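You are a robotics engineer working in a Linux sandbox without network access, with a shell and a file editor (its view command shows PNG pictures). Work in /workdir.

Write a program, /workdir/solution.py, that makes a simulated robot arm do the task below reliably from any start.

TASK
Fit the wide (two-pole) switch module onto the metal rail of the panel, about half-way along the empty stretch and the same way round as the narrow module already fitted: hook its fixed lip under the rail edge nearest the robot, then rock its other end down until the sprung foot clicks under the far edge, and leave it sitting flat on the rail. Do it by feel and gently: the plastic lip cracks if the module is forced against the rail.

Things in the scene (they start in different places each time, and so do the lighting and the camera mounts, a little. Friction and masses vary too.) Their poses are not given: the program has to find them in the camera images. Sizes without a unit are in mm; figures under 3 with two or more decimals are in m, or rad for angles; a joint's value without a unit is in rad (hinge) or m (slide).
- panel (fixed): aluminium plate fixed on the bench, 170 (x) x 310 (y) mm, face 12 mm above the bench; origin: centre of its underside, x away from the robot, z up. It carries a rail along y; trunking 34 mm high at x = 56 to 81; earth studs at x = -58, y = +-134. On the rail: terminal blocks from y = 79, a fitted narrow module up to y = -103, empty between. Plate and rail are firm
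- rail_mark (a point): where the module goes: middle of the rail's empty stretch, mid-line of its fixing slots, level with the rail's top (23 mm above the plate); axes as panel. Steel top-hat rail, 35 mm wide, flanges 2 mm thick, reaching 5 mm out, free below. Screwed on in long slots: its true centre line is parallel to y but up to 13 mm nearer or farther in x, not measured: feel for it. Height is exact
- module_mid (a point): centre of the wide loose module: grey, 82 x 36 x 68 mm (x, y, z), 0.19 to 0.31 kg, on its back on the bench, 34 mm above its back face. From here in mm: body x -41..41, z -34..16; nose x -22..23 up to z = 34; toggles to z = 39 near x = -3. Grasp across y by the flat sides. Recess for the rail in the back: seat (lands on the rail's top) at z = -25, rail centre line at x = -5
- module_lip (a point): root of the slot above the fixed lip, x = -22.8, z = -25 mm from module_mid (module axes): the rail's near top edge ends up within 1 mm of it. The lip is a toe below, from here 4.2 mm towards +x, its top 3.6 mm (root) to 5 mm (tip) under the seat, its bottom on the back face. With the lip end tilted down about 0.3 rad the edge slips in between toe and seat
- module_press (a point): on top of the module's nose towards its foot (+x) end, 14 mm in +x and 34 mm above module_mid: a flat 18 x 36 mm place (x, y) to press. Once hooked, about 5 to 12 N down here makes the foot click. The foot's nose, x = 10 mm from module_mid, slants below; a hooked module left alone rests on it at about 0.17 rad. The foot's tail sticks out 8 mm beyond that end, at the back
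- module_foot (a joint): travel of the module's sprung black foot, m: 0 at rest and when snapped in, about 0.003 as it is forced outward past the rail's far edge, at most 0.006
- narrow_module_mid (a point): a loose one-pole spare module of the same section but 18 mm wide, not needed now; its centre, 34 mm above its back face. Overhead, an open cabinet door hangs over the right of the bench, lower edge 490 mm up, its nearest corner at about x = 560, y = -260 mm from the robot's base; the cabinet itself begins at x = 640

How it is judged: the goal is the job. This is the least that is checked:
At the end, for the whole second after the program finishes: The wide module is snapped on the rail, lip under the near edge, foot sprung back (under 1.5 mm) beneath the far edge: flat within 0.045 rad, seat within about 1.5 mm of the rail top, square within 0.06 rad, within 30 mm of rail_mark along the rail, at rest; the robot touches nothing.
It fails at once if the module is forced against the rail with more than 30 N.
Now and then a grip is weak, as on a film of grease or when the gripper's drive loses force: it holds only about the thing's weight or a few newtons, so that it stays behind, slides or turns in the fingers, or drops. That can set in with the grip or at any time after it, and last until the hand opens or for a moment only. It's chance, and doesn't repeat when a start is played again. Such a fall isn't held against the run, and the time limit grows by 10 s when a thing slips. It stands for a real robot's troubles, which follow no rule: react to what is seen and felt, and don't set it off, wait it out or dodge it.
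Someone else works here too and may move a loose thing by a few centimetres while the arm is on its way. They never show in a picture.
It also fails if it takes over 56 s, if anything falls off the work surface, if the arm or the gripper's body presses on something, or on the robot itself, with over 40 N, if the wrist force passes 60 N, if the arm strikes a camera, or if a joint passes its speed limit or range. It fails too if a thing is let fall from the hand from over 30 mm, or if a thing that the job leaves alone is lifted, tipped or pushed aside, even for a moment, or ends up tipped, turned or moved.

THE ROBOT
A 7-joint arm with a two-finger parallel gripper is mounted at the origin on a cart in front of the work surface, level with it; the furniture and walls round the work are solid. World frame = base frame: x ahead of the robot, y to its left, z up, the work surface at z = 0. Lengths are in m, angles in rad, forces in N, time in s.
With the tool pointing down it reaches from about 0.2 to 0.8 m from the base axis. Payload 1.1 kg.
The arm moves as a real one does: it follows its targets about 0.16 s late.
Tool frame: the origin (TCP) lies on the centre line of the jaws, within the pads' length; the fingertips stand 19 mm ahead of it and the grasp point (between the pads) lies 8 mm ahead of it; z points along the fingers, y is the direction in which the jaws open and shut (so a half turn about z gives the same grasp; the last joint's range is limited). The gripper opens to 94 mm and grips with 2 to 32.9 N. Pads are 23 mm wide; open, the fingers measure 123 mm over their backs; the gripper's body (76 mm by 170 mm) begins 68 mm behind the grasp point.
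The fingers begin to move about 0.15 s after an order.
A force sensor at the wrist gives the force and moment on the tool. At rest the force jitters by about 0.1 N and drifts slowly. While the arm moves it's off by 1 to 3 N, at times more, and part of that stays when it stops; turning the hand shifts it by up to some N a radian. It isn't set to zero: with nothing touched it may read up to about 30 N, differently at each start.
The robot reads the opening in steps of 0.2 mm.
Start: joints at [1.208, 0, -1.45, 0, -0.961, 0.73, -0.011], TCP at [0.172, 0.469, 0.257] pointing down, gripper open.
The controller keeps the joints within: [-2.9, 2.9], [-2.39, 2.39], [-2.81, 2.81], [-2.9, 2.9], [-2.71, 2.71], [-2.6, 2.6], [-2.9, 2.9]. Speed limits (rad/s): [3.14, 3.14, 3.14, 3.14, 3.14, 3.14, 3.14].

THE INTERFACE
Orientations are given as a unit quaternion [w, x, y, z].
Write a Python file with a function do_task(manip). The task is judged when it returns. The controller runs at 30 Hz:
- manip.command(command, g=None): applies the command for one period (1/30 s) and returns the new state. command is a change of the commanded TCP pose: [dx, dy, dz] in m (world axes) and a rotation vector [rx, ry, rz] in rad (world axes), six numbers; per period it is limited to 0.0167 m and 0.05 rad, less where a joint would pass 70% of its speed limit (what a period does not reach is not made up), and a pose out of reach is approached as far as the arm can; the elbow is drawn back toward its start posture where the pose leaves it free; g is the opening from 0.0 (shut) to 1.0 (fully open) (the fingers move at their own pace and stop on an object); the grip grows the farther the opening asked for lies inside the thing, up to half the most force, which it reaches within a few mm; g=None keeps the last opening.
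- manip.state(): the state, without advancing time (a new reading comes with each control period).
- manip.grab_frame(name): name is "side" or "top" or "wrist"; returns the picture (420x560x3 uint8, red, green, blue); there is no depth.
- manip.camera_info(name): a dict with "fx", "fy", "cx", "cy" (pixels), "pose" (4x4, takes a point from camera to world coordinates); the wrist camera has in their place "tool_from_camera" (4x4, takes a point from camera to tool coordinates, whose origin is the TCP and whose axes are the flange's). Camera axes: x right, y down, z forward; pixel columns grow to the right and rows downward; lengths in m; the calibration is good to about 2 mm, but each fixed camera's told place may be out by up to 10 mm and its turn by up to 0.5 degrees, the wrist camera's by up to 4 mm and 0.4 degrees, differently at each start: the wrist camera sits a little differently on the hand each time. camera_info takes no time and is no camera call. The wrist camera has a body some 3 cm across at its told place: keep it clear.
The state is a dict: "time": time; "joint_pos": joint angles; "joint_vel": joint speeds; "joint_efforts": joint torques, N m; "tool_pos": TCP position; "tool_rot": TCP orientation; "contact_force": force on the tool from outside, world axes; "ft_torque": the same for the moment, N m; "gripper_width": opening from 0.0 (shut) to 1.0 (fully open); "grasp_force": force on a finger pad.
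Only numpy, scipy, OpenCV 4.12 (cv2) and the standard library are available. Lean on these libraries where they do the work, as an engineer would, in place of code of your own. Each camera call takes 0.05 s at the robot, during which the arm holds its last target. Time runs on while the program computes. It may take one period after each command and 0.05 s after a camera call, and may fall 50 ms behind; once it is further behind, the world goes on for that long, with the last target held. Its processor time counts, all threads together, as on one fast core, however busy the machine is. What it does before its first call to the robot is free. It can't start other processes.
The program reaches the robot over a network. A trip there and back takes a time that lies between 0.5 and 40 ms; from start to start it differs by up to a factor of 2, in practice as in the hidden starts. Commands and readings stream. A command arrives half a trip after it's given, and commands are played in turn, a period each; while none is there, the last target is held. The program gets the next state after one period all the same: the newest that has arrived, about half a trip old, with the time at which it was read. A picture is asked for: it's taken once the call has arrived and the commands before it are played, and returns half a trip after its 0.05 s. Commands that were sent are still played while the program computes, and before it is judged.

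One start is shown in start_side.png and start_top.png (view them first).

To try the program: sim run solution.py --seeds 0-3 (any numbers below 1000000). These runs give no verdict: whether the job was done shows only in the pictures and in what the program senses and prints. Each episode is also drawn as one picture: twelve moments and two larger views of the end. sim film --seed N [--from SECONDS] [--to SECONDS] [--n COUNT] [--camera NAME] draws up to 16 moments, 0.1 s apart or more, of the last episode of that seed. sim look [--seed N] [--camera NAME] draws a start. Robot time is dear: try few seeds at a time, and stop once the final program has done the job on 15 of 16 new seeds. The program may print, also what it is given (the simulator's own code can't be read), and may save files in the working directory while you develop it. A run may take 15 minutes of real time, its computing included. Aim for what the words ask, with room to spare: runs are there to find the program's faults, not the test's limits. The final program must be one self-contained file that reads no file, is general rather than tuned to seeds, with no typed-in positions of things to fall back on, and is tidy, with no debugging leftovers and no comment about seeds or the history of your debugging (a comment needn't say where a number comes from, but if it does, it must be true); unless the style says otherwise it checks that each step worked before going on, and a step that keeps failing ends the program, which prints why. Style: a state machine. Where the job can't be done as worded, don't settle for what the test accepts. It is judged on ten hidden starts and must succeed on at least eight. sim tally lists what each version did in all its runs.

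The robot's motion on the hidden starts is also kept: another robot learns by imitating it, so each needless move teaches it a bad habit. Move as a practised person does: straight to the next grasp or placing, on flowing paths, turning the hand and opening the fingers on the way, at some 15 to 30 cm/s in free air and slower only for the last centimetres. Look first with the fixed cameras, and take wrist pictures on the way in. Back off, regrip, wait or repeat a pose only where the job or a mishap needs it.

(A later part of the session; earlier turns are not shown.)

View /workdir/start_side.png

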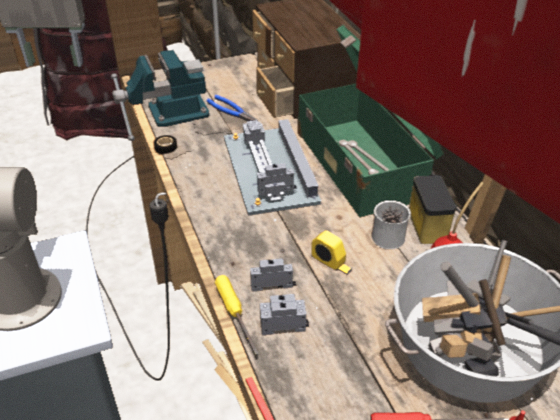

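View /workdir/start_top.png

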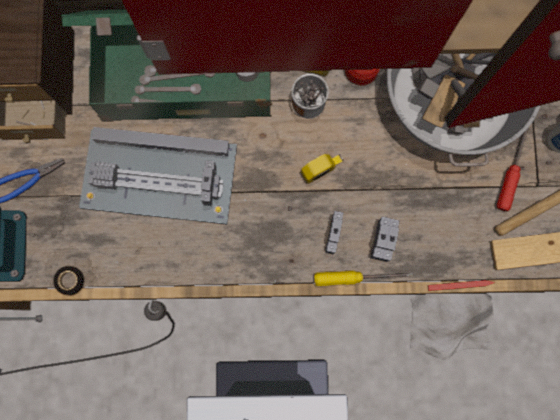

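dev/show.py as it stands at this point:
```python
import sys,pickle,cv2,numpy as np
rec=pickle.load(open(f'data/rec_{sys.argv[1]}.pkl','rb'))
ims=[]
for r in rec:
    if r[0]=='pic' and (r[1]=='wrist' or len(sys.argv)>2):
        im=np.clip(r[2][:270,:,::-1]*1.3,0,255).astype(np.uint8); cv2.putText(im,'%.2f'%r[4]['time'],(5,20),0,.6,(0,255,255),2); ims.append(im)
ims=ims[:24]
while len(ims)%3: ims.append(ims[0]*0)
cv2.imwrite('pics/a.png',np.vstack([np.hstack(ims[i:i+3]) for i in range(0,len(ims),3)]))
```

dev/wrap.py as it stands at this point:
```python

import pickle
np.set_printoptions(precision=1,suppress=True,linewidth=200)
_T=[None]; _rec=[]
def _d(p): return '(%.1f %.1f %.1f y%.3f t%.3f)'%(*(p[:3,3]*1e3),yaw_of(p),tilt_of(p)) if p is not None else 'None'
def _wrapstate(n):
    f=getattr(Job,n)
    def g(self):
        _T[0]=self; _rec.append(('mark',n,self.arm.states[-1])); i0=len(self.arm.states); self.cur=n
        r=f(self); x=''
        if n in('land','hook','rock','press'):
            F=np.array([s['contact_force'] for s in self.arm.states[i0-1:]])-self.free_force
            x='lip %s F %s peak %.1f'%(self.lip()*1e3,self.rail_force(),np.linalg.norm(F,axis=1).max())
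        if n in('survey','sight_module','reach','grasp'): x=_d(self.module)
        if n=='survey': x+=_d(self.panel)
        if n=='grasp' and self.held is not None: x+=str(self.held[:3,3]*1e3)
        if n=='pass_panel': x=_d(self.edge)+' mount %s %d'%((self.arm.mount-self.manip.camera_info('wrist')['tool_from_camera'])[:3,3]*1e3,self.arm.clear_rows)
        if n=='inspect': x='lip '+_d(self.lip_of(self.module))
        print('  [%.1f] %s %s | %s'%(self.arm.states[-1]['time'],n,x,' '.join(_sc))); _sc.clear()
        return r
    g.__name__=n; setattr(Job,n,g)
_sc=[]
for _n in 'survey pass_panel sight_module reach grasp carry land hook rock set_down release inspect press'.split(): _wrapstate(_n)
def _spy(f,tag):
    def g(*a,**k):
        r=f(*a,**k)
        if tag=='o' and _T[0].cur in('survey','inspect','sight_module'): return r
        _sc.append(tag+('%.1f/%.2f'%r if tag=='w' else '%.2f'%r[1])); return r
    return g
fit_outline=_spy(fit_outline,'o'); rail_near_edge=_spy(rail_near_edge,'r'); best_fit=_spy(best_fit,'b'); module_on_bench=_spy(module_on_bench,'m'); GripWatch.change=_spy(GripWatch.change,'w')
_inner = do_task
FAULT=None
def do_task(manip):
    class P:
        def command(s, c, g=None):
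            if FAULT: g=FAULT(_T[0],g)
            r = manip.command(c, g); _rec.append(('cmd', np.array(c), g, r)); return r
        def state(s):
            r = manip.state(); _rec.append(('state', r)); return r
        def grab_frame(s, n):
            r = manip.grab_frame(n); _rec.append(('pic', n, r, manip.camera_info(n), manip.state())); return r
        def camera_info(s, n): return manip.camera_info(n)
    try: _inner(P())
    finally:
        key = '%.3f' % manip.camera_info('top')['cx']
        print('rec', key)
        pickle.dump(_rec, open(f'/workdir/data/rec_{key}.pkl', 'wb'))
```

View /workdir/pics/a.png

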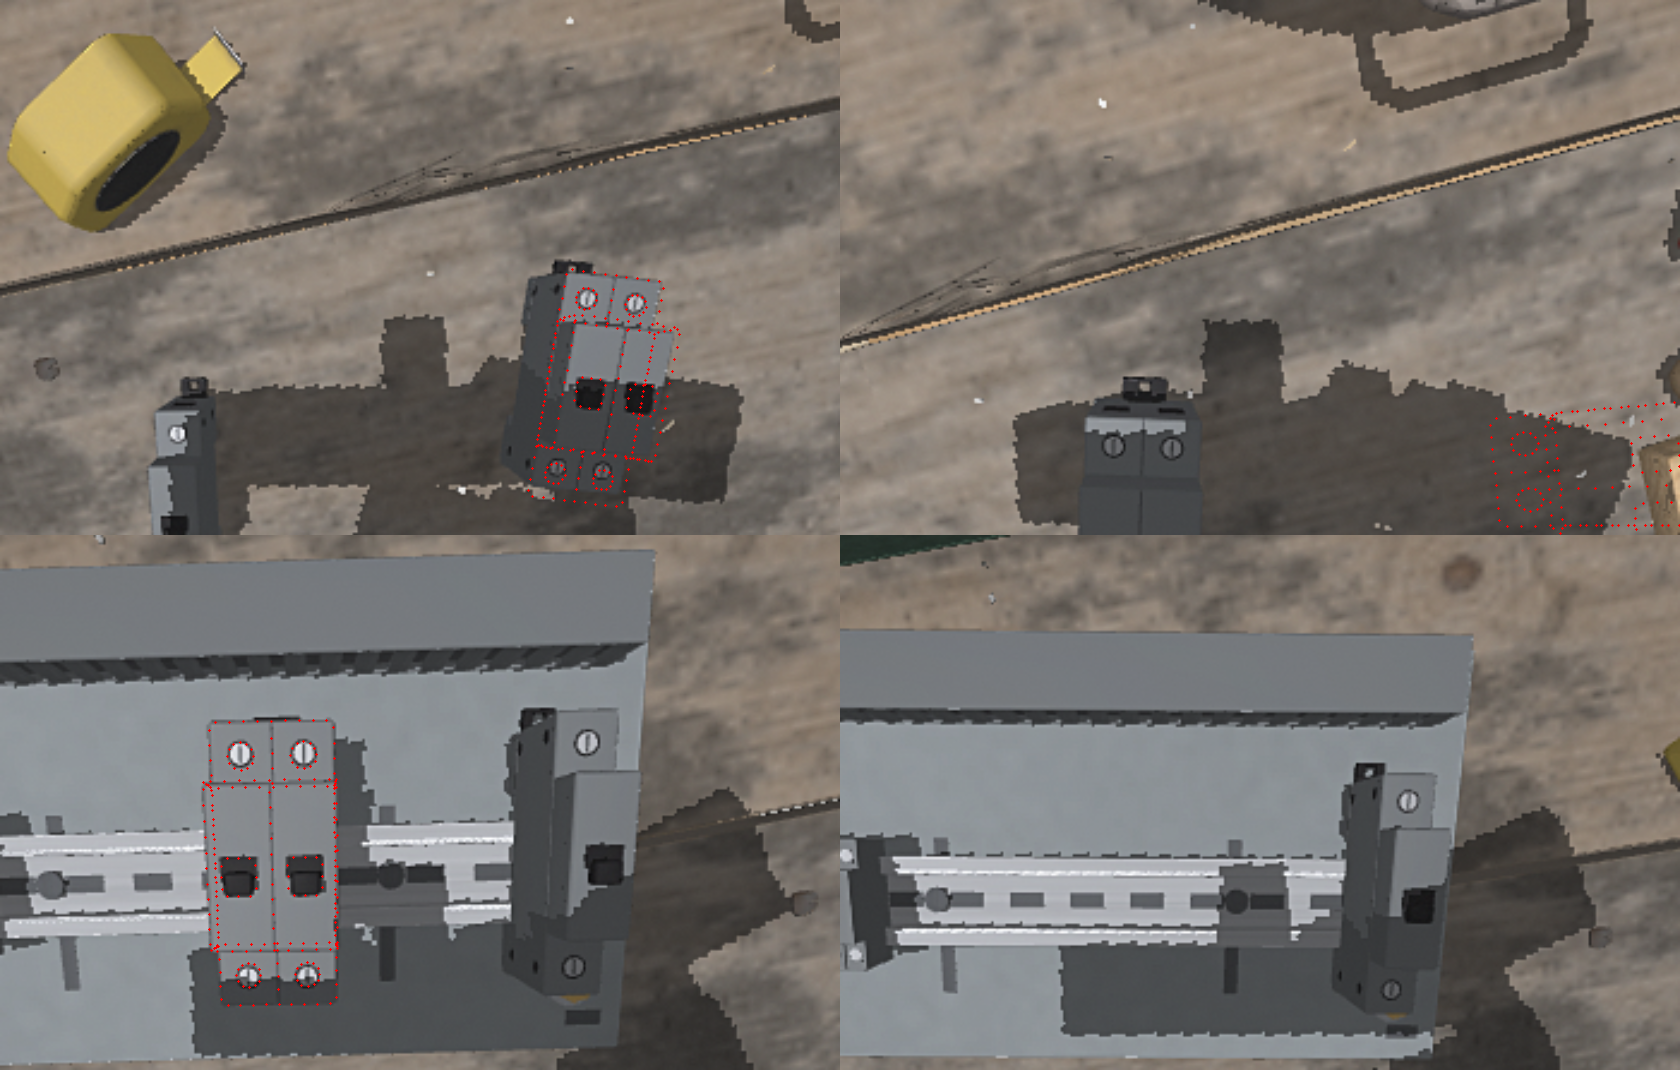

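```bash
cd /workdir; cat solution.py dev/wrap.py > dev/run.py; sim run dev/run.py --seeds 1-4
```

```text
seed 1: ran (15.49 s, 0.11 s of it while the program computed)
  peaks (forces smoothed over 0.04 s; joint_speed as a share of its limit): {'wrist_N': 11.42, 'joint_speed': 0.21}
  printed:
      [0.0] survey (455.7 -131.7 34.0 y0.009 t0.000)(583.6 247.3 0.0 y0.151 t0.000) | b0.98 b1.00
      [1.9] pass_panel (546.5 217.2 35.0 y0.162 t0.000) mount [-1.3 -2.9  0.8] 218 | o0.77 r0.25
      [3.2] sight_module (462.6 -141.5 34.0 y0.032 t0.000) | m0.99
      [4.2] reach (461.6 -142.4 34.0 y0.032 t0.000) | o0.96
      [4.7] grasp (462.2 -142.2 34.0 y0.032 t0.000)[1.1 0.  4.7] | o0.93
      [7.2] carry  | w0.0/0.97 w0.0/0.86 w0.0/0.85
      [8.9] land lip [-11.6  -5.1] F [-3.4  7.2] peak 8.7 | w0.0/0.85
      [10.8] hook lip [0.4 1. ] F [-5.  -0.8] peak 8.7 | w0.0/0.85
      [12.6] rock lip [ 2.2 -0.3] F [-5.9 11. ] peak 14.0 | 
      [12.9] release  | 
      [14.1] inspect lip (-0.4 1.9 -1.0 y0.001 t-0.031) | b0.26 m0.26 b0.73
    Done: the module is snapped on the rail.
    rec 264.206
seed 2: ran (16.16 s, 0.2 s of it while the program computed)
  peaks (forces smoothed over 0.04 s; joint_speed as a share of its limit): {'wrist_N': 11.55, 'joint_speed': 0.21}; upsets: ['module was moved 19 mm at 3.3 s']
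  printed:
      [0.0] survey (464.9 -249.8 34.0 y-0.208 t0.000)(590.4 173.3 0.0 y-0.141 t0.000) | b0.98 b0.96
      [2.1] pass_panel (541.8 162.9 35.0 y-0.136 t0.000) mount [-3.1  0.9 -0.6] 223 | o0.88 r0.20
      [3.6] sight_module (474.1 -257.8 34.0 y-0.213 t0.000) | m0.95
      [4.7] reach (474.7 -257.3 34.0 y-0.213 t0.000) | o0.99
      [5.2] grasp (473.9 -256.3 34.0 y-0.213 t0.000)[2.7 0.  4.7] | o0.97
      [7.9] carry  | w0.0/0.89 w0.0/0.96 w0.0/0.93
      [9.5] land lip [-11.7  -4.6] F [-3.2  6.6] peak 8.1 | w0.0/0.93
      [11.4] hook lip [-0.5  1. ] F [-5.4 -0.4] peak 8.3 | w0.0/0.92
      [13.1] rock lip [ 1.2 -0.2] F [-5.5 11.4] peak 14.6 | 
      [13.5] release  | 
      [14.7] inspect lip (-1.1 2.1 -0.7 y0.002 t-0.024) | b0.33 m0.33 b0.76
    Done: the module is snapped on the rail.
    rec 264.206
seed 3: ran (15.79 s, 0.09 s of it while the program computed)
  peaks (forces smoothed over 0.04 s; joint_speed as a share of its limit): {'wrist_N': 12.2, 'joint_speed': 0.22}; upsets: ['module was moved 25 mm at 2.7 s']
  printed:
      [0.0] survey (458.3 -262.1 34.0 y0.010 t0.000)(574.1 155.7 0.0 y0.030 t0.000) | b1.00 b0.96
      [2.1] pass_panel (522.0 153.2 35.0 y0.035 t0.000) mount [0.7 0.8 1.3] 211 | o0.90 r0.21
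      [3.6] sight_module (443.8 -227.2 34.0 y0.019 t0.000) | b0.99 m0.99
      [4.6] reach (443.4 -228.0 34.0 y0.019 t0.000) | o0.98
      [5.1] grasp (443.4 -224.6 34.0 y0.019 t0.000)[2.7 0.  4.5] | o0.92
      [7.7] carry  | w0.0/0.98 w0.0/0.77 w0.0/0.84
      [9.3] land lip [-11.5  -5. ] F [-3.1  6.6] peak 8.0 | w0.0/0.83
      [11.2] hook lip [0.2 0.8] F [-5.  -0.8] peak 8.0 | w0.0/0.81
      [12.9] rock lip [ 2.  -0.2] F [-7.3 10.4] peak 14.8 | 
      [13.2] release  | 
      [14.4] inspect lip (-1.1 2.9 -0.7 y-0.000 t-0.037) | b0.15 m0.15 b0.68
    Done: the module is snapped on the rail.
    rec 264.206
seed 4: ran (15.32 s, 0.09 s of it while the program computed)
  peaks (forces smoothed over 0.04 s; joint_speed as a share of its limit): {'wrist_N': 11.26, 'joint_speed': 0.25}
  printed:
      [0.0] survey (470.3 -120.1 34.0 y-0.031 t0.000)(599.8 191.7 0.0 y-0.150 t0.000) | b1.00 b0.99
      [2.1] pass_panel (567.5 187.0 35.0 y-0.132 t0.000) mount [ 1.7  0.4 -3.9] 199 | o0.88 r0.20
      [3.2] sight_module (478.1 -120.7 34.0 y-0.003 t0.000) | m1.00
      [4.2] reach (477.1 -121.3 34.0 y-0.003 t0.000) | o1.00
      [4.7] grasp (477.6 -120.2 34.0 y-0.003 t0.000)[1.4 0.  4.7] | o0.91
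      [7.1] carry  | w0.0/0.94 w0.0/0.92 w0.0/0.89
      [8.7] land lip [-11.8  -5.4] F [-2.9  6.6] peak 7.9 | w0.0/0.88
      [10.7] hook lip [0.4 0.5] F [-4.8 -0.7] peak 8.1 | w0.0/0.86
      [12.5] rock lip [ 2.2 -0.2] F [-5.4 10.9] peak 14.3 | 
      [12.8] release  | 
      [13.9] inspect lip (-0.3 2.9 0.4 y0.002 t-0.023) | b0.08 m0.08 b0.74
    Done: the module is snapped on the rail.
    rec 264.206
seed 1 drawn, picture: /workdir/pics/film_7_1.png
seed 2 drawn, picture: /workdir/pics/film_7_2.png
seed 3 drawn, picture: /workdir/pics/film_7_3.png
seed 4 drawn, picture: /workdir/pics/film_7_4.png
4 run
```

View /workdir/pics/film_7_3.png

```bash
cd /workdir; sed -i "s/key = '%.3f' % manip.camera_info('top')\['cx'\]/key = '%d' % (abs(manip.camera_info('top')['pose'][:3,3].sum())*1e7%1e5)/" dev/wrap.py; cat > dev/trace.py <<'E'
import sys,pickle,numpy as np
np.set_printoptions(precision=1,suppress=True,linewidth=200)
rec=pickle.load(open(f'data/rec_{sys.argv[1]}.pkl','rb')); t0,t1=map(float,sys.argv[2:4]); k=int(sys.argv[4]) if len(sys.argv)>4 else 2
p=None;i=0
for r in rec:
    if r[0]=='state' and p is None: p=r[1]['tool_pos'].copy(); q=p
    if r[0]=='mark' and t0<=r[2]['time']<=t1: print('--',r[1])
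    if r[0]=='cmd':
        p=p+r[1][:3]; s=r[3]; i+=1
        if t0<=s['time']<=t1 and i%k==0: print('%.2f'%s['time'],'v %.0f w %.2f'%(np.linalg.norm(r[1][:3])*3e4,np.linalg.norm(r[1][3:])*30),'va %.0f'%(np.linalg.norm(s['tool_pos']-q)*3e4),s['tool_pos']*1e3,(p-s['tool_pos'])*1e3,s['contact_force'],'%.1f %.1f'%(s['gripper_width']*94,s['grasp_force']))
        q=s['tool_pos']
E
python3 dev/trace.py 264.206 0 14 3; sim film --seed 4 --from 7 --to 14 --n 8 --camera wrist
```

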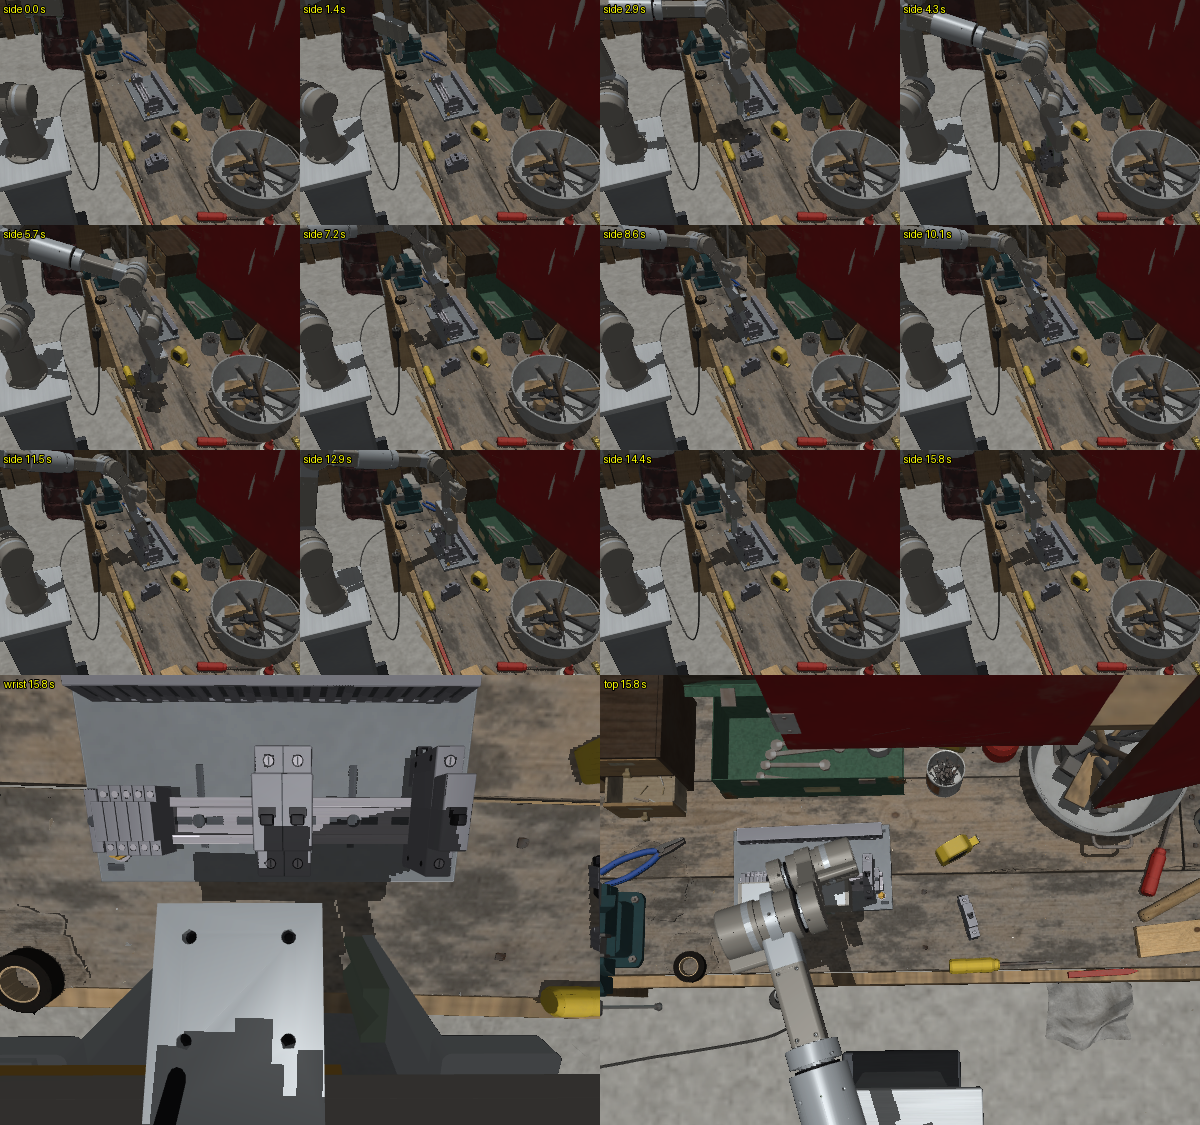

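```text
-- survey
-- pass_panel
0.17 v 69 w 0.21 va 0 [172.1 469.  256.7] [ 5.  -4.6 -1.2] [-0.2 -1.6 -6.6] 94.0 0.0
0.27 v 69 w 0.21 va 26 [172.9 468.7 257.2] [ 9.3 -8.9 -2.9] [-0.6 -2.2 -6.7] 92.5 0.0
0.37 v 167 w 0.50 va 62 [177.7 467.2 258.9] [ 15.2 -17.2  -7. ] [-1.1 -1.6 -6.7] 76.6 0.0
0.47 v 234 w 0.70 va 130 [185.  460.  256.7] [ 23.7 -24.5  -8.5] [ 0.3 -1.1 -7.5] 65.6 0.0
0.57 v 254 w 0.76 va 191 [196.9 448.1 253. ] [ 29.9 -29.3  -9. ] [-0.1 -0.4 -6.6] 64.2 0.0
0.67 v 254 w 0.76 va 229 [212.8 433.7 249.3] [ 32.5 -31.8  -9.6] [-0.  -0.2 -6.8] 63.9 0.0
0.77 v 254 w 0.76 va 246 [230.5 417.6 245.4] [ 33.3 -32.6  -9.9] [-0.  -2.9 -7.4] 63.9 0.0
0.87 v 254 w 0.76 va 252 [248.8 401.  241.2] [ 33.4 -32.9 -10. ] [ 0.6 -2.6 -6.5] 63.9 0.0
0.97 v 254 w 0.76 va 253 [267.2 384.2 237. ] [ 33.4 -32.9 -10.1] [-0.9 -1.7 -4.6] 63.9 0.0
1.07 v 254 w 0.76 va 254 [285.6 367.3 232.7] [ 33.4 -33.  -10.1] [-0.2 -2.7 -5.7] 63.9 0.0
1.17 v 254 w 0.76 va 253 [303.8 350.2 228.4] [ 33.7 -32.7 -10. ] [-0.9 -2.4 -6.3] 63.9 0.0
1.27 v 254 w 0.76 va 251 [321.5 332.6 224.4] [ 34.4 -32.  -10.3] [-1.9 -2.7 -6.7] 63.9 0.0
1.37 v 254 w 0.76 va 249 [339.3 315.2 222.3] [ 35.  -31.6 -12.4] [-1.  -2.7 -8.2] 63.9 0.0
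1.47 v 254 w 0.76 va 251 [358.  298.7 219.6] [ 34.8 -31.9 -14. ] [ 0.3 -1.5 -7.8] 63.9 0.0
1.57 v 254 w 0.76 va 254 [375.7 281.4 214.4] [ 35.5 -31.5 -13. ] [-1.1 -1.  -6.5] 63.9 0.0
1.67 v 254 w 0.76 va 254 [392.3 263.5 207.3] [ 37.3 -30.5 -10.2] [-1.6 -1.5 -7.8] 63.9 0.0
1.77 v 255 w 0.74 va 251 [409.8 246.3 201.8] [ 37.8 -30.7  -9. ] [ 0.1 -2.9 -7.5] 63.9 0.0
1.87 v 259 w 0.67 va 253 [428.2 229.6 197.7] [ 34.9 -34.   -9.3] [-0.1 -2.3 -6.7] 63.9 0.0
1.97 v 264 w 0.57 va 253 [445.4 211.5 193.3] [ 29.7 -38.8  -9.4] [-0.2 -0.9 -6.5] 63.9 0.0
-- sight_module
2.14 v 273 w 0.01 va 818 [468.5 174.6 185.8] [ 14.  -27.3  -6.2] [-0.3 -2.9 -6.7] 63.9 0.0
2.24 v 276 w 0.06 va 156 [475.6 159.2 184.5] [  7.1 -39.2  -8.8] [-1.4 -1.1 -6.8] 63.9 0.0
2.34 v 276 w 0.09 va 222 [481.4 140.7 181.9] [ -3.1 -47.8  -9.7] [-0.  -1.3 -6.4] 63.9 0.0
2.44 v 276 w 0.10 va 258 [482.  116.2 176.9] [-10.2 -49.9  -7.8] [-1.1 -2.  -6.8] 63.9 0.0
2.54 v 276 w 0.10 va 274 [478.   89.7 173.5] [-12.8 -50.1  -7.5] [-0.4 -1.9 -6. ] 63.9 0.0
2.64 v 276 w 0.10 va 275 [472.2  63.  170.7] [-13.6 -50.   -7.7] [-0.8 -2.4 -7.2] 63.9 0.0
2.74 v 276 w 0.10 va 276 [465.8  36.4 167.7] [-13.9 -50.   -7.9] [-0.  -0.9 -7.8] 63.9 0.0
2.84 v 276 w 0.10 va 276 [459.3   9.7 164.7] [-14.1 -49.9  -8. ] [-0.7 -1.8 -7.8] 63.9 0.0
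2.94 v 276 w 0.10 va 276 [452.7 -17.  161.6] [-14.2 -49.9  -8. ] [-0.7 -1.5 -6.8] 63.9 0.0
3.04 v 276 w 0.10 va 277 [446.2 -43.7 158.5] [-14.2 -49.8  -8. ] [ 0.2 -2.6 -6. ] 63.9 0.0
3.14 v 276 w 0.10 va 276 [439.6 -70.3 155.4] [-14.3 -49.7  -7.9] [-0.6 -2.8 -6.2] 63.9 0.0
3.24 v 276 w 0.10 va 277 [432.5 -96.9 152.2] [-13.9 -49.8  -7.9] [-0.2 -3.2 -7.2] 63.9 0.0
3.34 v 276 w 0.10 va 274 [ 425.  -123.3  150.1] [-13.  -50.   -8.9] [ 0.8 -2.5 -5.6] 63.9 0.0
3.44 v 276 w 0.09 va 274 [ 418.  -149.8  149. ] [-11.7 -50.3 -11.2] [-0.9 -1.3 -5.3] 63.9 0.0
3.54 v 227 w 0.06 va 275 [ 409.9 -175.6  144.1] [ -0.2 -47.8 -12.2] [ 1.1 -1.2 -6.3] 63.9 0.0
-- reach
3.72 v 194 w 0.01 va 151 [ 406.1 -212.8  134.7] [ 13.9 -25.8  -8.6] [-1.2 -3.  -6.3] 63.9 0.0
3.82 v 194 w 0.03 va 156 [ 411.7 -226.2  131.6] [ 24.5 -21.8 -10.6] [-1.3 -1.5 -5.7] 63.9 0.0
3.92 v 194 w 0.03 va 176 [ 422.8 -238.1  127.1] [ 31.5 -14.8 -11. ] [-1.  -1.5 -6.2] 63.9 0.0
4.02 v 194 w 0.02 va 187 [ 437.7 -247.2  122.1] [ 31.4  -9.3 -17.5] [-0.3 -1.4 -7.5] 63.9 0.0
4.20 v 144 w 0.00 va 606 [ 462.2 -259.6  104.8] [ 13.1   1.6 -16.8] [-0.2 -2.  -6.5] 63.9 0.0
4.30 v 144 w 0.00 va 96 [ 466.9 -260.1   95.1] [ 10.3   1.8 -21.4] [-0.2 -1.8 -6.8] 63.9 0.0
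4.40 v 144 w 0.00 va 114 [ 472.8 -260.6   86.1] [  4.5   2.3 -26.8] [-1.3 -1.9 -6.8] 63.9 0.0
4.50 v 118 w 0.00 va 122 [ 478.6 -261.4   75.7] [ -2.    3.5 -29.7] [-1.3 -1.  -4.9] 63.9 0.0
4.60 v 50 w 0.00 va 155 [ 479.6 -260.4   61.5] [ -3.7   2.8 -22.8] [-0.1 -2.1 -6.2] 63.9 0.0
-- grasp
4.70 v 0 w 0.00 va 121 [ 477.3 -258.5   48. ] [ -1.6   0.9 -11. ] [-0.7 -2.4 -6.3] 63.9 0.0
4.80 v 0 w 0.00 va 50 [ 476.  -257.5   40.8] [-0.3 -0.  -3.8] [-0.4 -1.6 -7.2] 63.9 0.0
4.90 v 0 w 0.00 va 9 [ 476.1 -257.4   38.9] [-0.4 -0.1 -1.9] [-0.7 -2.  -6.8] 58.3 0.0
5.00 v 0 w 0.00 va 2 [ 476.4 -257.5   38.7] [-0.7  0.  -1.7] [-0.6 -1.8 -6.8] 40.3 0.0
5.10 v 0 w 0.00 va 1 [ 476.4 -257.6   38.7] [-0.7  0.  -1.7] [-0.4 -2.2 -5.7] 35.9 16.4
-- carry
5.28 v 53 w 0.00 va 1 [ 476.4 -257.6   38.7] [-0.7  0.   1.8] [-1.4 -2.  -4.7] 35.9 16.4
5.38 v 128 w 0.00 va 0 [ 476.4 -257.6   38.7] [-0.7  0.  12.3] [-1.2 -2.  -5.2] 35.9 16.4
5.48 v 198 w 0.00 va 48 [ 474.9 -256.7   39.1] [ 0.9 -0.8 29.4] [ -0.4  -1.7 -10.4] 35.9 16.4
5.66 v 268 w 0.00 va 577 [ 471.5 -254.8   62. ] [ 4.2 -2.5 31. ] [ -1.4  -1.8 -10. ] 35.9 16.4
5.76 v 278 w 0.08 va 170 [ 475.5 -257.1   80.6] [ 1.2  5.8 39.4] [ 0.9 -3.1 -8.9] 35.9 16.4
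5.86 v 255 w 0.16 va 219 [ 475.  -254.8  100.1] [ 4.4 19.8 39.3] [-1.5 -4.1 -9.7] 35.9 16.4
5.96 v 278 w 0.22 va 250 [ 477.6 -247.2  123.2] [ 5.9 37.5 25.5] [-1.9 -2.4 -9.3] 35.9 16.4
6.06 v 278 w 0.23 va 279 [ 483.3 -230.8  143.4] [ 4.6 48.4  7.3] [-1.2 -3.3 -6.4] 35.9 16.4
6.16 v 278 w 0.23 va 269 [ 488.9 -207.2  154.6] [ 3.5 52.2 -2.6] [-0.2 -1.8 -8.4] 35.9 16.4
6.26 v 278 w 0.23 va 278 [ 492.6 -180.   157.6] [ 4.3 52.5 -4.2] [-0.8 -3.8 -8.7] 35.9 16.4
6.36 v 278 w 0.23 va 281 [ 496.7 -152.5  159.1] [ 4.6 52.3 -4.4] [-1.6 -0.6 -9.5] 35.9 16.4
6.46 v 278 w 0.23 va 291 [ 501.3 -124.1  160.5] [ 4.4 51.3 -4.4] [-0.1 -1.4 -8.6] 35.9 16.4
6.56 v 278 w 0.23 va 298 [505.5 -94.7 161.7] [ 4.6 49.3 -4.3] [  1.2  -2.1 -10.1] 35.9 16.4
6.66 v 278 w 0.23 va 275 [508.7 -67.  162.7] [ 5.9 49.  -4. ] [ -1.6  -3.3 -10.3] 35.9 16.4
6.83 v 278 w 0.23 va 175 [514.2 -24.8 164.5] [ 4.9 34.2 -4.4] [ 0.2 -1.5 -8.8] 35.9 16.4
6.93 v 278 w 0.23 va 196 [517.1  -7.5 165.1] [ 6.4 44.3 -3.8] [-0.3 -2.7 -8.1] 35.9 16.4
7.03 v 278 w 0.23 va 256 [521.   16.1 166.2] [ 6.9 48.1 -3.5] [-0.6 -1.4 -9.2] 35.9 16.4
7.13 v 278 w 0.23 va 273 [525.2  42.5 167.9] [ 7.2 49.1 -3.8] [ 1.1 -2.1 -9.1] 35.9 16.4
7.23 v 278 w 0.23 va 273 [529.1  69.5 170.6] [ 7.8 49.4 -6.4] [-0.6 -2.  -7.8] 35.9 16.4
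7.33 v 246 w 0.17 va 267 [531.3  96.2 170. ] [  9.4  47.  -14.3] [-1.6 -1.5 -9.7] 35.9 16.4
7.43 v 255 w 0.10 va 265 [535.4 122.5 166.7] [  7.7  35.3 -30. ] [-0.7 -2.6 -7.8] 35.9 16.4
7.53 v 232 w 0.02 va 232 [540.9 144.7 158.6] [  3.   17.8 -46.6] [-0.5 -1.6 -8. ] 35.9 16.4
7.63 v 162 w 0.00 va 226 [546.  159.2 142.9] [ -2.1   3.4 -49.4] [ 0.4 -1.2 -8.5] 35.9 16.4
7.73 v 91 w 0.00 va 244 [545.9 163.7 119.5] [ -2.   -1.  -37.4] [ -0.9  -1.6 -10.2] 35.9 16.4
7.83 v 26 w 0.00 va 191 [544.2 163.3  98.1] [ -0.3  -0.7 -20.5] [ -1.3  -3.8 -10.3] 35.9 16.4
-- land
8.02 v 9 w 0.00 va 34 [543.7 162.7  81.1] [ 0.2 -0.1 -4.5] [-0.7 -2.1 -9.2] 35.9 16.4
8.12 v 9 w 0.00 va 12 [544.5 163.   79.7] [-0.6 -0.4 -4. ] [-0.5 -1.6 -8.7] 35.9 16.4
8.22 v 9 w 0.00 va 13 [544.7 163.1  78.7] [-0.8 -0.5 -3.8] [-0.8 -2.  -9.1] 35.9 16.4
8.32 v 9 w 0.00 va 15 [544.5 163.1  77.3] [-0.6 -0.5 -3.4] [-0.6 -1.8 -9.3] 35.9 16.4
8.42 v 9 w 0.00 va 13 [544.3 163.1  76. ] [-0.4 -0.4 -2.9] [-0.4 -2.1 -9.2] 35.9 16.4
8.52 v 9 w 0.00 va 11 [544.2 163.   74.8] [-0.3 -0.4 -2.7] [-0.4 -2.2 -9.2] 35.9 16.4
8.62 v 9 w 0.00 va 10 [544.2 163.   73.8] [-0.2 -0.4 -2.6] [-0.8 -2.3 -9.6] 35.9 16.4
8.72 v 9 w 0.00 va 10 [544.1 163.   72.8] [-0.2 -0.4 -2.5] [-0.5 -2.1 -9.5] 35.9 16.4
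8.82 v 9 w 0.00 va 10 [544.1 163.   71.9] [-0.2 -0.4 -2.5] [-0.3 -2.3 -9.3] 35.9 16.4
8.92 v 9 w 0.00 va 9 [544.1 163.   71. ] [-0.2 -0.4 -2.5] [-0.6 -2.2 -9.3] 35.9 16.4
9.02 v 9 w 0.00 va 9 [544.1 163.   70.1] [-0.2 -0.4 -2.4] [-0.7 -2.1 -9.1] 35.9 16.4
9.12 v 9 w 0.00 va 9 [544.1 163.   69.2] [-0.2 -0.4 -2.4] [-0.5 -1.8 -8.8] 35.9 16.4
9.22 v 9 w 0.00 va 10 [544.1 163.   68.2] [-0.2 -0.4 -2.4] [-0.5 -2.  -9.6] 35.9 16.4
9.32 v 9 w 0.00 va 8 [544.1 163.   67.4] [-0.2 -0.4 -2.4] [-0.8 -2.1 -9.3] 35.9 16.4
9.42 v 82 w 0.00 va 1 [544.2 163.   67. ] [-0.  0.  0.] [-3.5 -2.2 -3.4] 35.9 16.4
-- hook
9.59 v 10 w 0.00 va 0 [544.2 163.   67. ] [ 0.5 -0.5  1.4] [-3.9 -3.  -2. ] 35.9 16.4
9.69 v 10 w 0.00 va 1 [544.2 163.   66.9] [ 1.2 -0.6  2.1] [-3.8 -2.9 -2.1] 35.9 16.4
9.79 v 10 w 0.00 va 1 [544.2 163.   67. ] [ 1.9 -0.7  2.8] [-3.  -2.3 -2.4] 35.9 16.4
9.89 v 10 w 0.00 va 4 [544.1 162.9  67.1] [ 2.8 -0.7  3.3] [-0.9 -1.8 -8.7] 35.9 16.4
9.99 v 9 w 0.00 va 22 [544.6 163.   68.2] [ 3.1 -0.9  2.5] [-1.  -1.9 -9. ] 35.9 16.4
10.09 v 9 w 0.00 va 24 [546.4 163.7  70.2] [ 2.2 -1.7  0.8] [-0.2 -2.2 -8.9] 35.9 16.4
10.19 v 9 w 0.00 va 14 [547.6 164.3  71.1] [ 1.8 -2.4  0.1] [-0.7 -2.4 -9.3] 35.9 16.4
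10.29 v 9 w 0.00 va 11 [548.3 164.7  71.5] [ 1.9 -3.  -0.1] [-0.6 -2.1 -9.7] 35.9 16.4
10.39 v 9 w 0.00 va 16 [549.5 163.8  71.9] [ 1.7 -2.1 -0.2] [-0.8 -1.8 -9.2] 35.9 16.4
10.49 v 9 w 0.00 va 13 [550.5 162.9  72.2] [ 1.5 -1.4 -0.3] [-1.  -2.2 -9.6] 35.9 16.4
10.59 v 9 w 0.00 va 10 [551.4 162.3  72.4] [ 1.5 -0.9 -0.3] [-0.7 -2.1 -9.1] 35.9 16.4
10.69 v 9 w 0.00 va 9 [552.2 161.9  72.7] [ 1.5 -0.6 -0.3] [-0.2 -1.6 -9. ] 35.9 16.4
10.79 v 9 w 0.00 va 8 [553.  161.6  72.9] [ 1.6 -0.4 -0.3] [-0.6 -2.  -9.6] 35.9 16.4
10.89 v 9 w 0.00 va 7 [553.5 161.3  72.8] [ 1.9 -0.3 -0. ] [-0.7 -2.1 -9.5] 35.9 16.4
10.99 v 9 w 0.00 va 6 [554.1 161.1  72.8] [ 2.2 -0.2  0.2] [ -0.4  -2.1 -10.4] 35.9 16.4
11.09 v 9 w 0.00 va 6 [554.7 160.9  72.8] [ 2.5 -0.1  0.4] [ -1.1  -1.8 -10.9] 35.9 16.4
11.19 v 9 w 0.00 va 2 [555.1 160.8  72.8] [ 3.  -0.1  0.6] [-2.9 -1.6 -9.9] 35.9 16.4
11.29 v 9 w 0.00 va 3 [555.3 160.7  72.7] [ 3.7 -0.1  1. ] [-5.2 -0.9 -9.5] 35.9 16.4
-- rock
11.47 v 9 w 0.24 va 4 [555.6 160.5  72.2] [ 1.4  0.3 -1.7] [-6.3 -1.3 -9.7] 35.9 16.4
11.57 v 10 w 0.24 va 8 [555.9 160.7  71.6] [ 1.8  0.  -1.7] [-4.8 -2.3 -9.7] 35.9 16.4
11.67 v 9 w 0.24 va 13 [556.8 161.3  71. ] [ 1.6 -0.7 -1.7] [-6.3 -1.8 -9. ] 35.9 16.4
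11.77 v 9 w 0.24 va 10 [557.7 161.5  70.4] [ 1.4 -1.  -1.7] [-6.2 -1.3 -7.7] 35.9 16.4
11.87 v 9 w 0.24 va 10 [558.7 161.4  70. ] [ 1.1 -1.  -1.9] [-6.  -1.8 -7.3] 35.9 16.4
11.97 v 10 w 0.24 va 10 [559.6 161.4  69.6] [ 0.9 -1.  -2.2] [-6.3 -1.4 -6.4] 35.9 16.4
12.07 v 10 w 0.24 va 10 [560.4 161.3  69.2] [ 0.6 -1.  -2.6] [-6.1 -1.8 -6.5] 35.9 16.4
12.17 v 11 w 0.24 va 10 [561.3 161.2  68.7] [ 0.4 -1.  -2.9] [-6.2 -1.2 -6.4] 35.9 16.4
12.27 v 10 w 0.24 va 9 [562.2 161.1  68.3] [ 0.2 -1.  -3.4] [-6.3 -2.5 -4.4] 35.9 16.4
12.37 v 10 w 0.24 va 10 [563.  161.   67.8] [-0.1 -1.  -3.6] [-7.2 -1.8 -3.6] 35.9 16.4
12.47 v 9 w 0.24 va 9 [563.8 160.9  67.3] [-0.3 -0.9 -3.9] [-7.1 -2.8 -2.8] 35.9 16.4
12.57 v 9 w 0.24 va 11 [564.7 160.8  66.8] [-0.6 -0.9 -4. ] [-5.3 -2.6 -4.4] 35.9 16.4
12.67 v 10 w 0.24 va 10 [565.7 160.6  66.1] [-1.1 -0.9 -4.1] [-5.8 -2.6 -3. ] 35.9 16.4
12.77 v 10 w 0.24 va 9 [566.4 160.6  65.5] [-1.2 -0.9 -4.3] [-5.3 -2.2 -2.3] 35.9 16.4
12.87 v 2 w 0.00 va 15 [567.5 160.5  64.7] [-2.2 -0.8 -3.8] [-4.4 -1.6 -1.3] 35.9 16.4
12.97 v 2 w 0.00 va 4 [568.  160.4  64.7] [-2.8 -0.7 -3.7] [-6.7 -2.6  3.7] 35.9 16.4
13.07 v 2 w 0.00 va 1 [568.1 160.4  64.7] [-3.2 -0.7 -3.6] [-6.3 -2.4  2.3] 35.9 16.4
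-- release
13.17 v 0 w 0.00 va 0 [568.2 160.4  64.7] [-0. -0. -0.] [-5.7 -2.4  1.5] 35.9 16.4
13.27 v 0 w 0.00 va 2 [568.3 160.4  64.8] [-0.1 -0.  -0.1] [-4.7 -1.9 -5.8] 35.9 16.4
13.37 v 0 w 0.00 va 20 [569.7 160.7  65.3] [-1.5 -0.3 -0.6] [ 0.5 -1.6 -7.1] 41.5 0.0
13.47 v 0 w 0.00 va 6 [570.5 160.9  66. ] [-2.4 -0.5 -1.3] [-0.7 -2.  -6.6] 58.6 0.0
-- inspect
13.57 v 60 w 0.00 va 4 [570.2 160.8  66. ] [-2.1 -0.4  2.4] [-1.1 -1.8 -6.6] 63.5 0.0
13.67 v 126 w 0.00 va 19 [569.3 160.6  66.1] [-2.  -0.1 12.3] [-0.4 -2.2 -6.8] 63.9 0.0
13.77 v 195 w 0.00 va 43 [567.1 160.   68.1] [-4.   1.1 26.9] [-0.4 -1.8 -7.9] 63.9 0.0
13.87 v 218 w 0.00 va 143 [564.7 159.3  78.6] [-11.5   3.2  35.4] [-0.6 -2.2 -8.4] 63.9 0.0
13.97 v 218 w 0.00 va 213 [560.8 158.3  97.6] [-21.9   6.2  32.7] [-0.9 -1.8 -6.3] 63.9 0.0
picture: /workdir/pics/part_0_4.png
```

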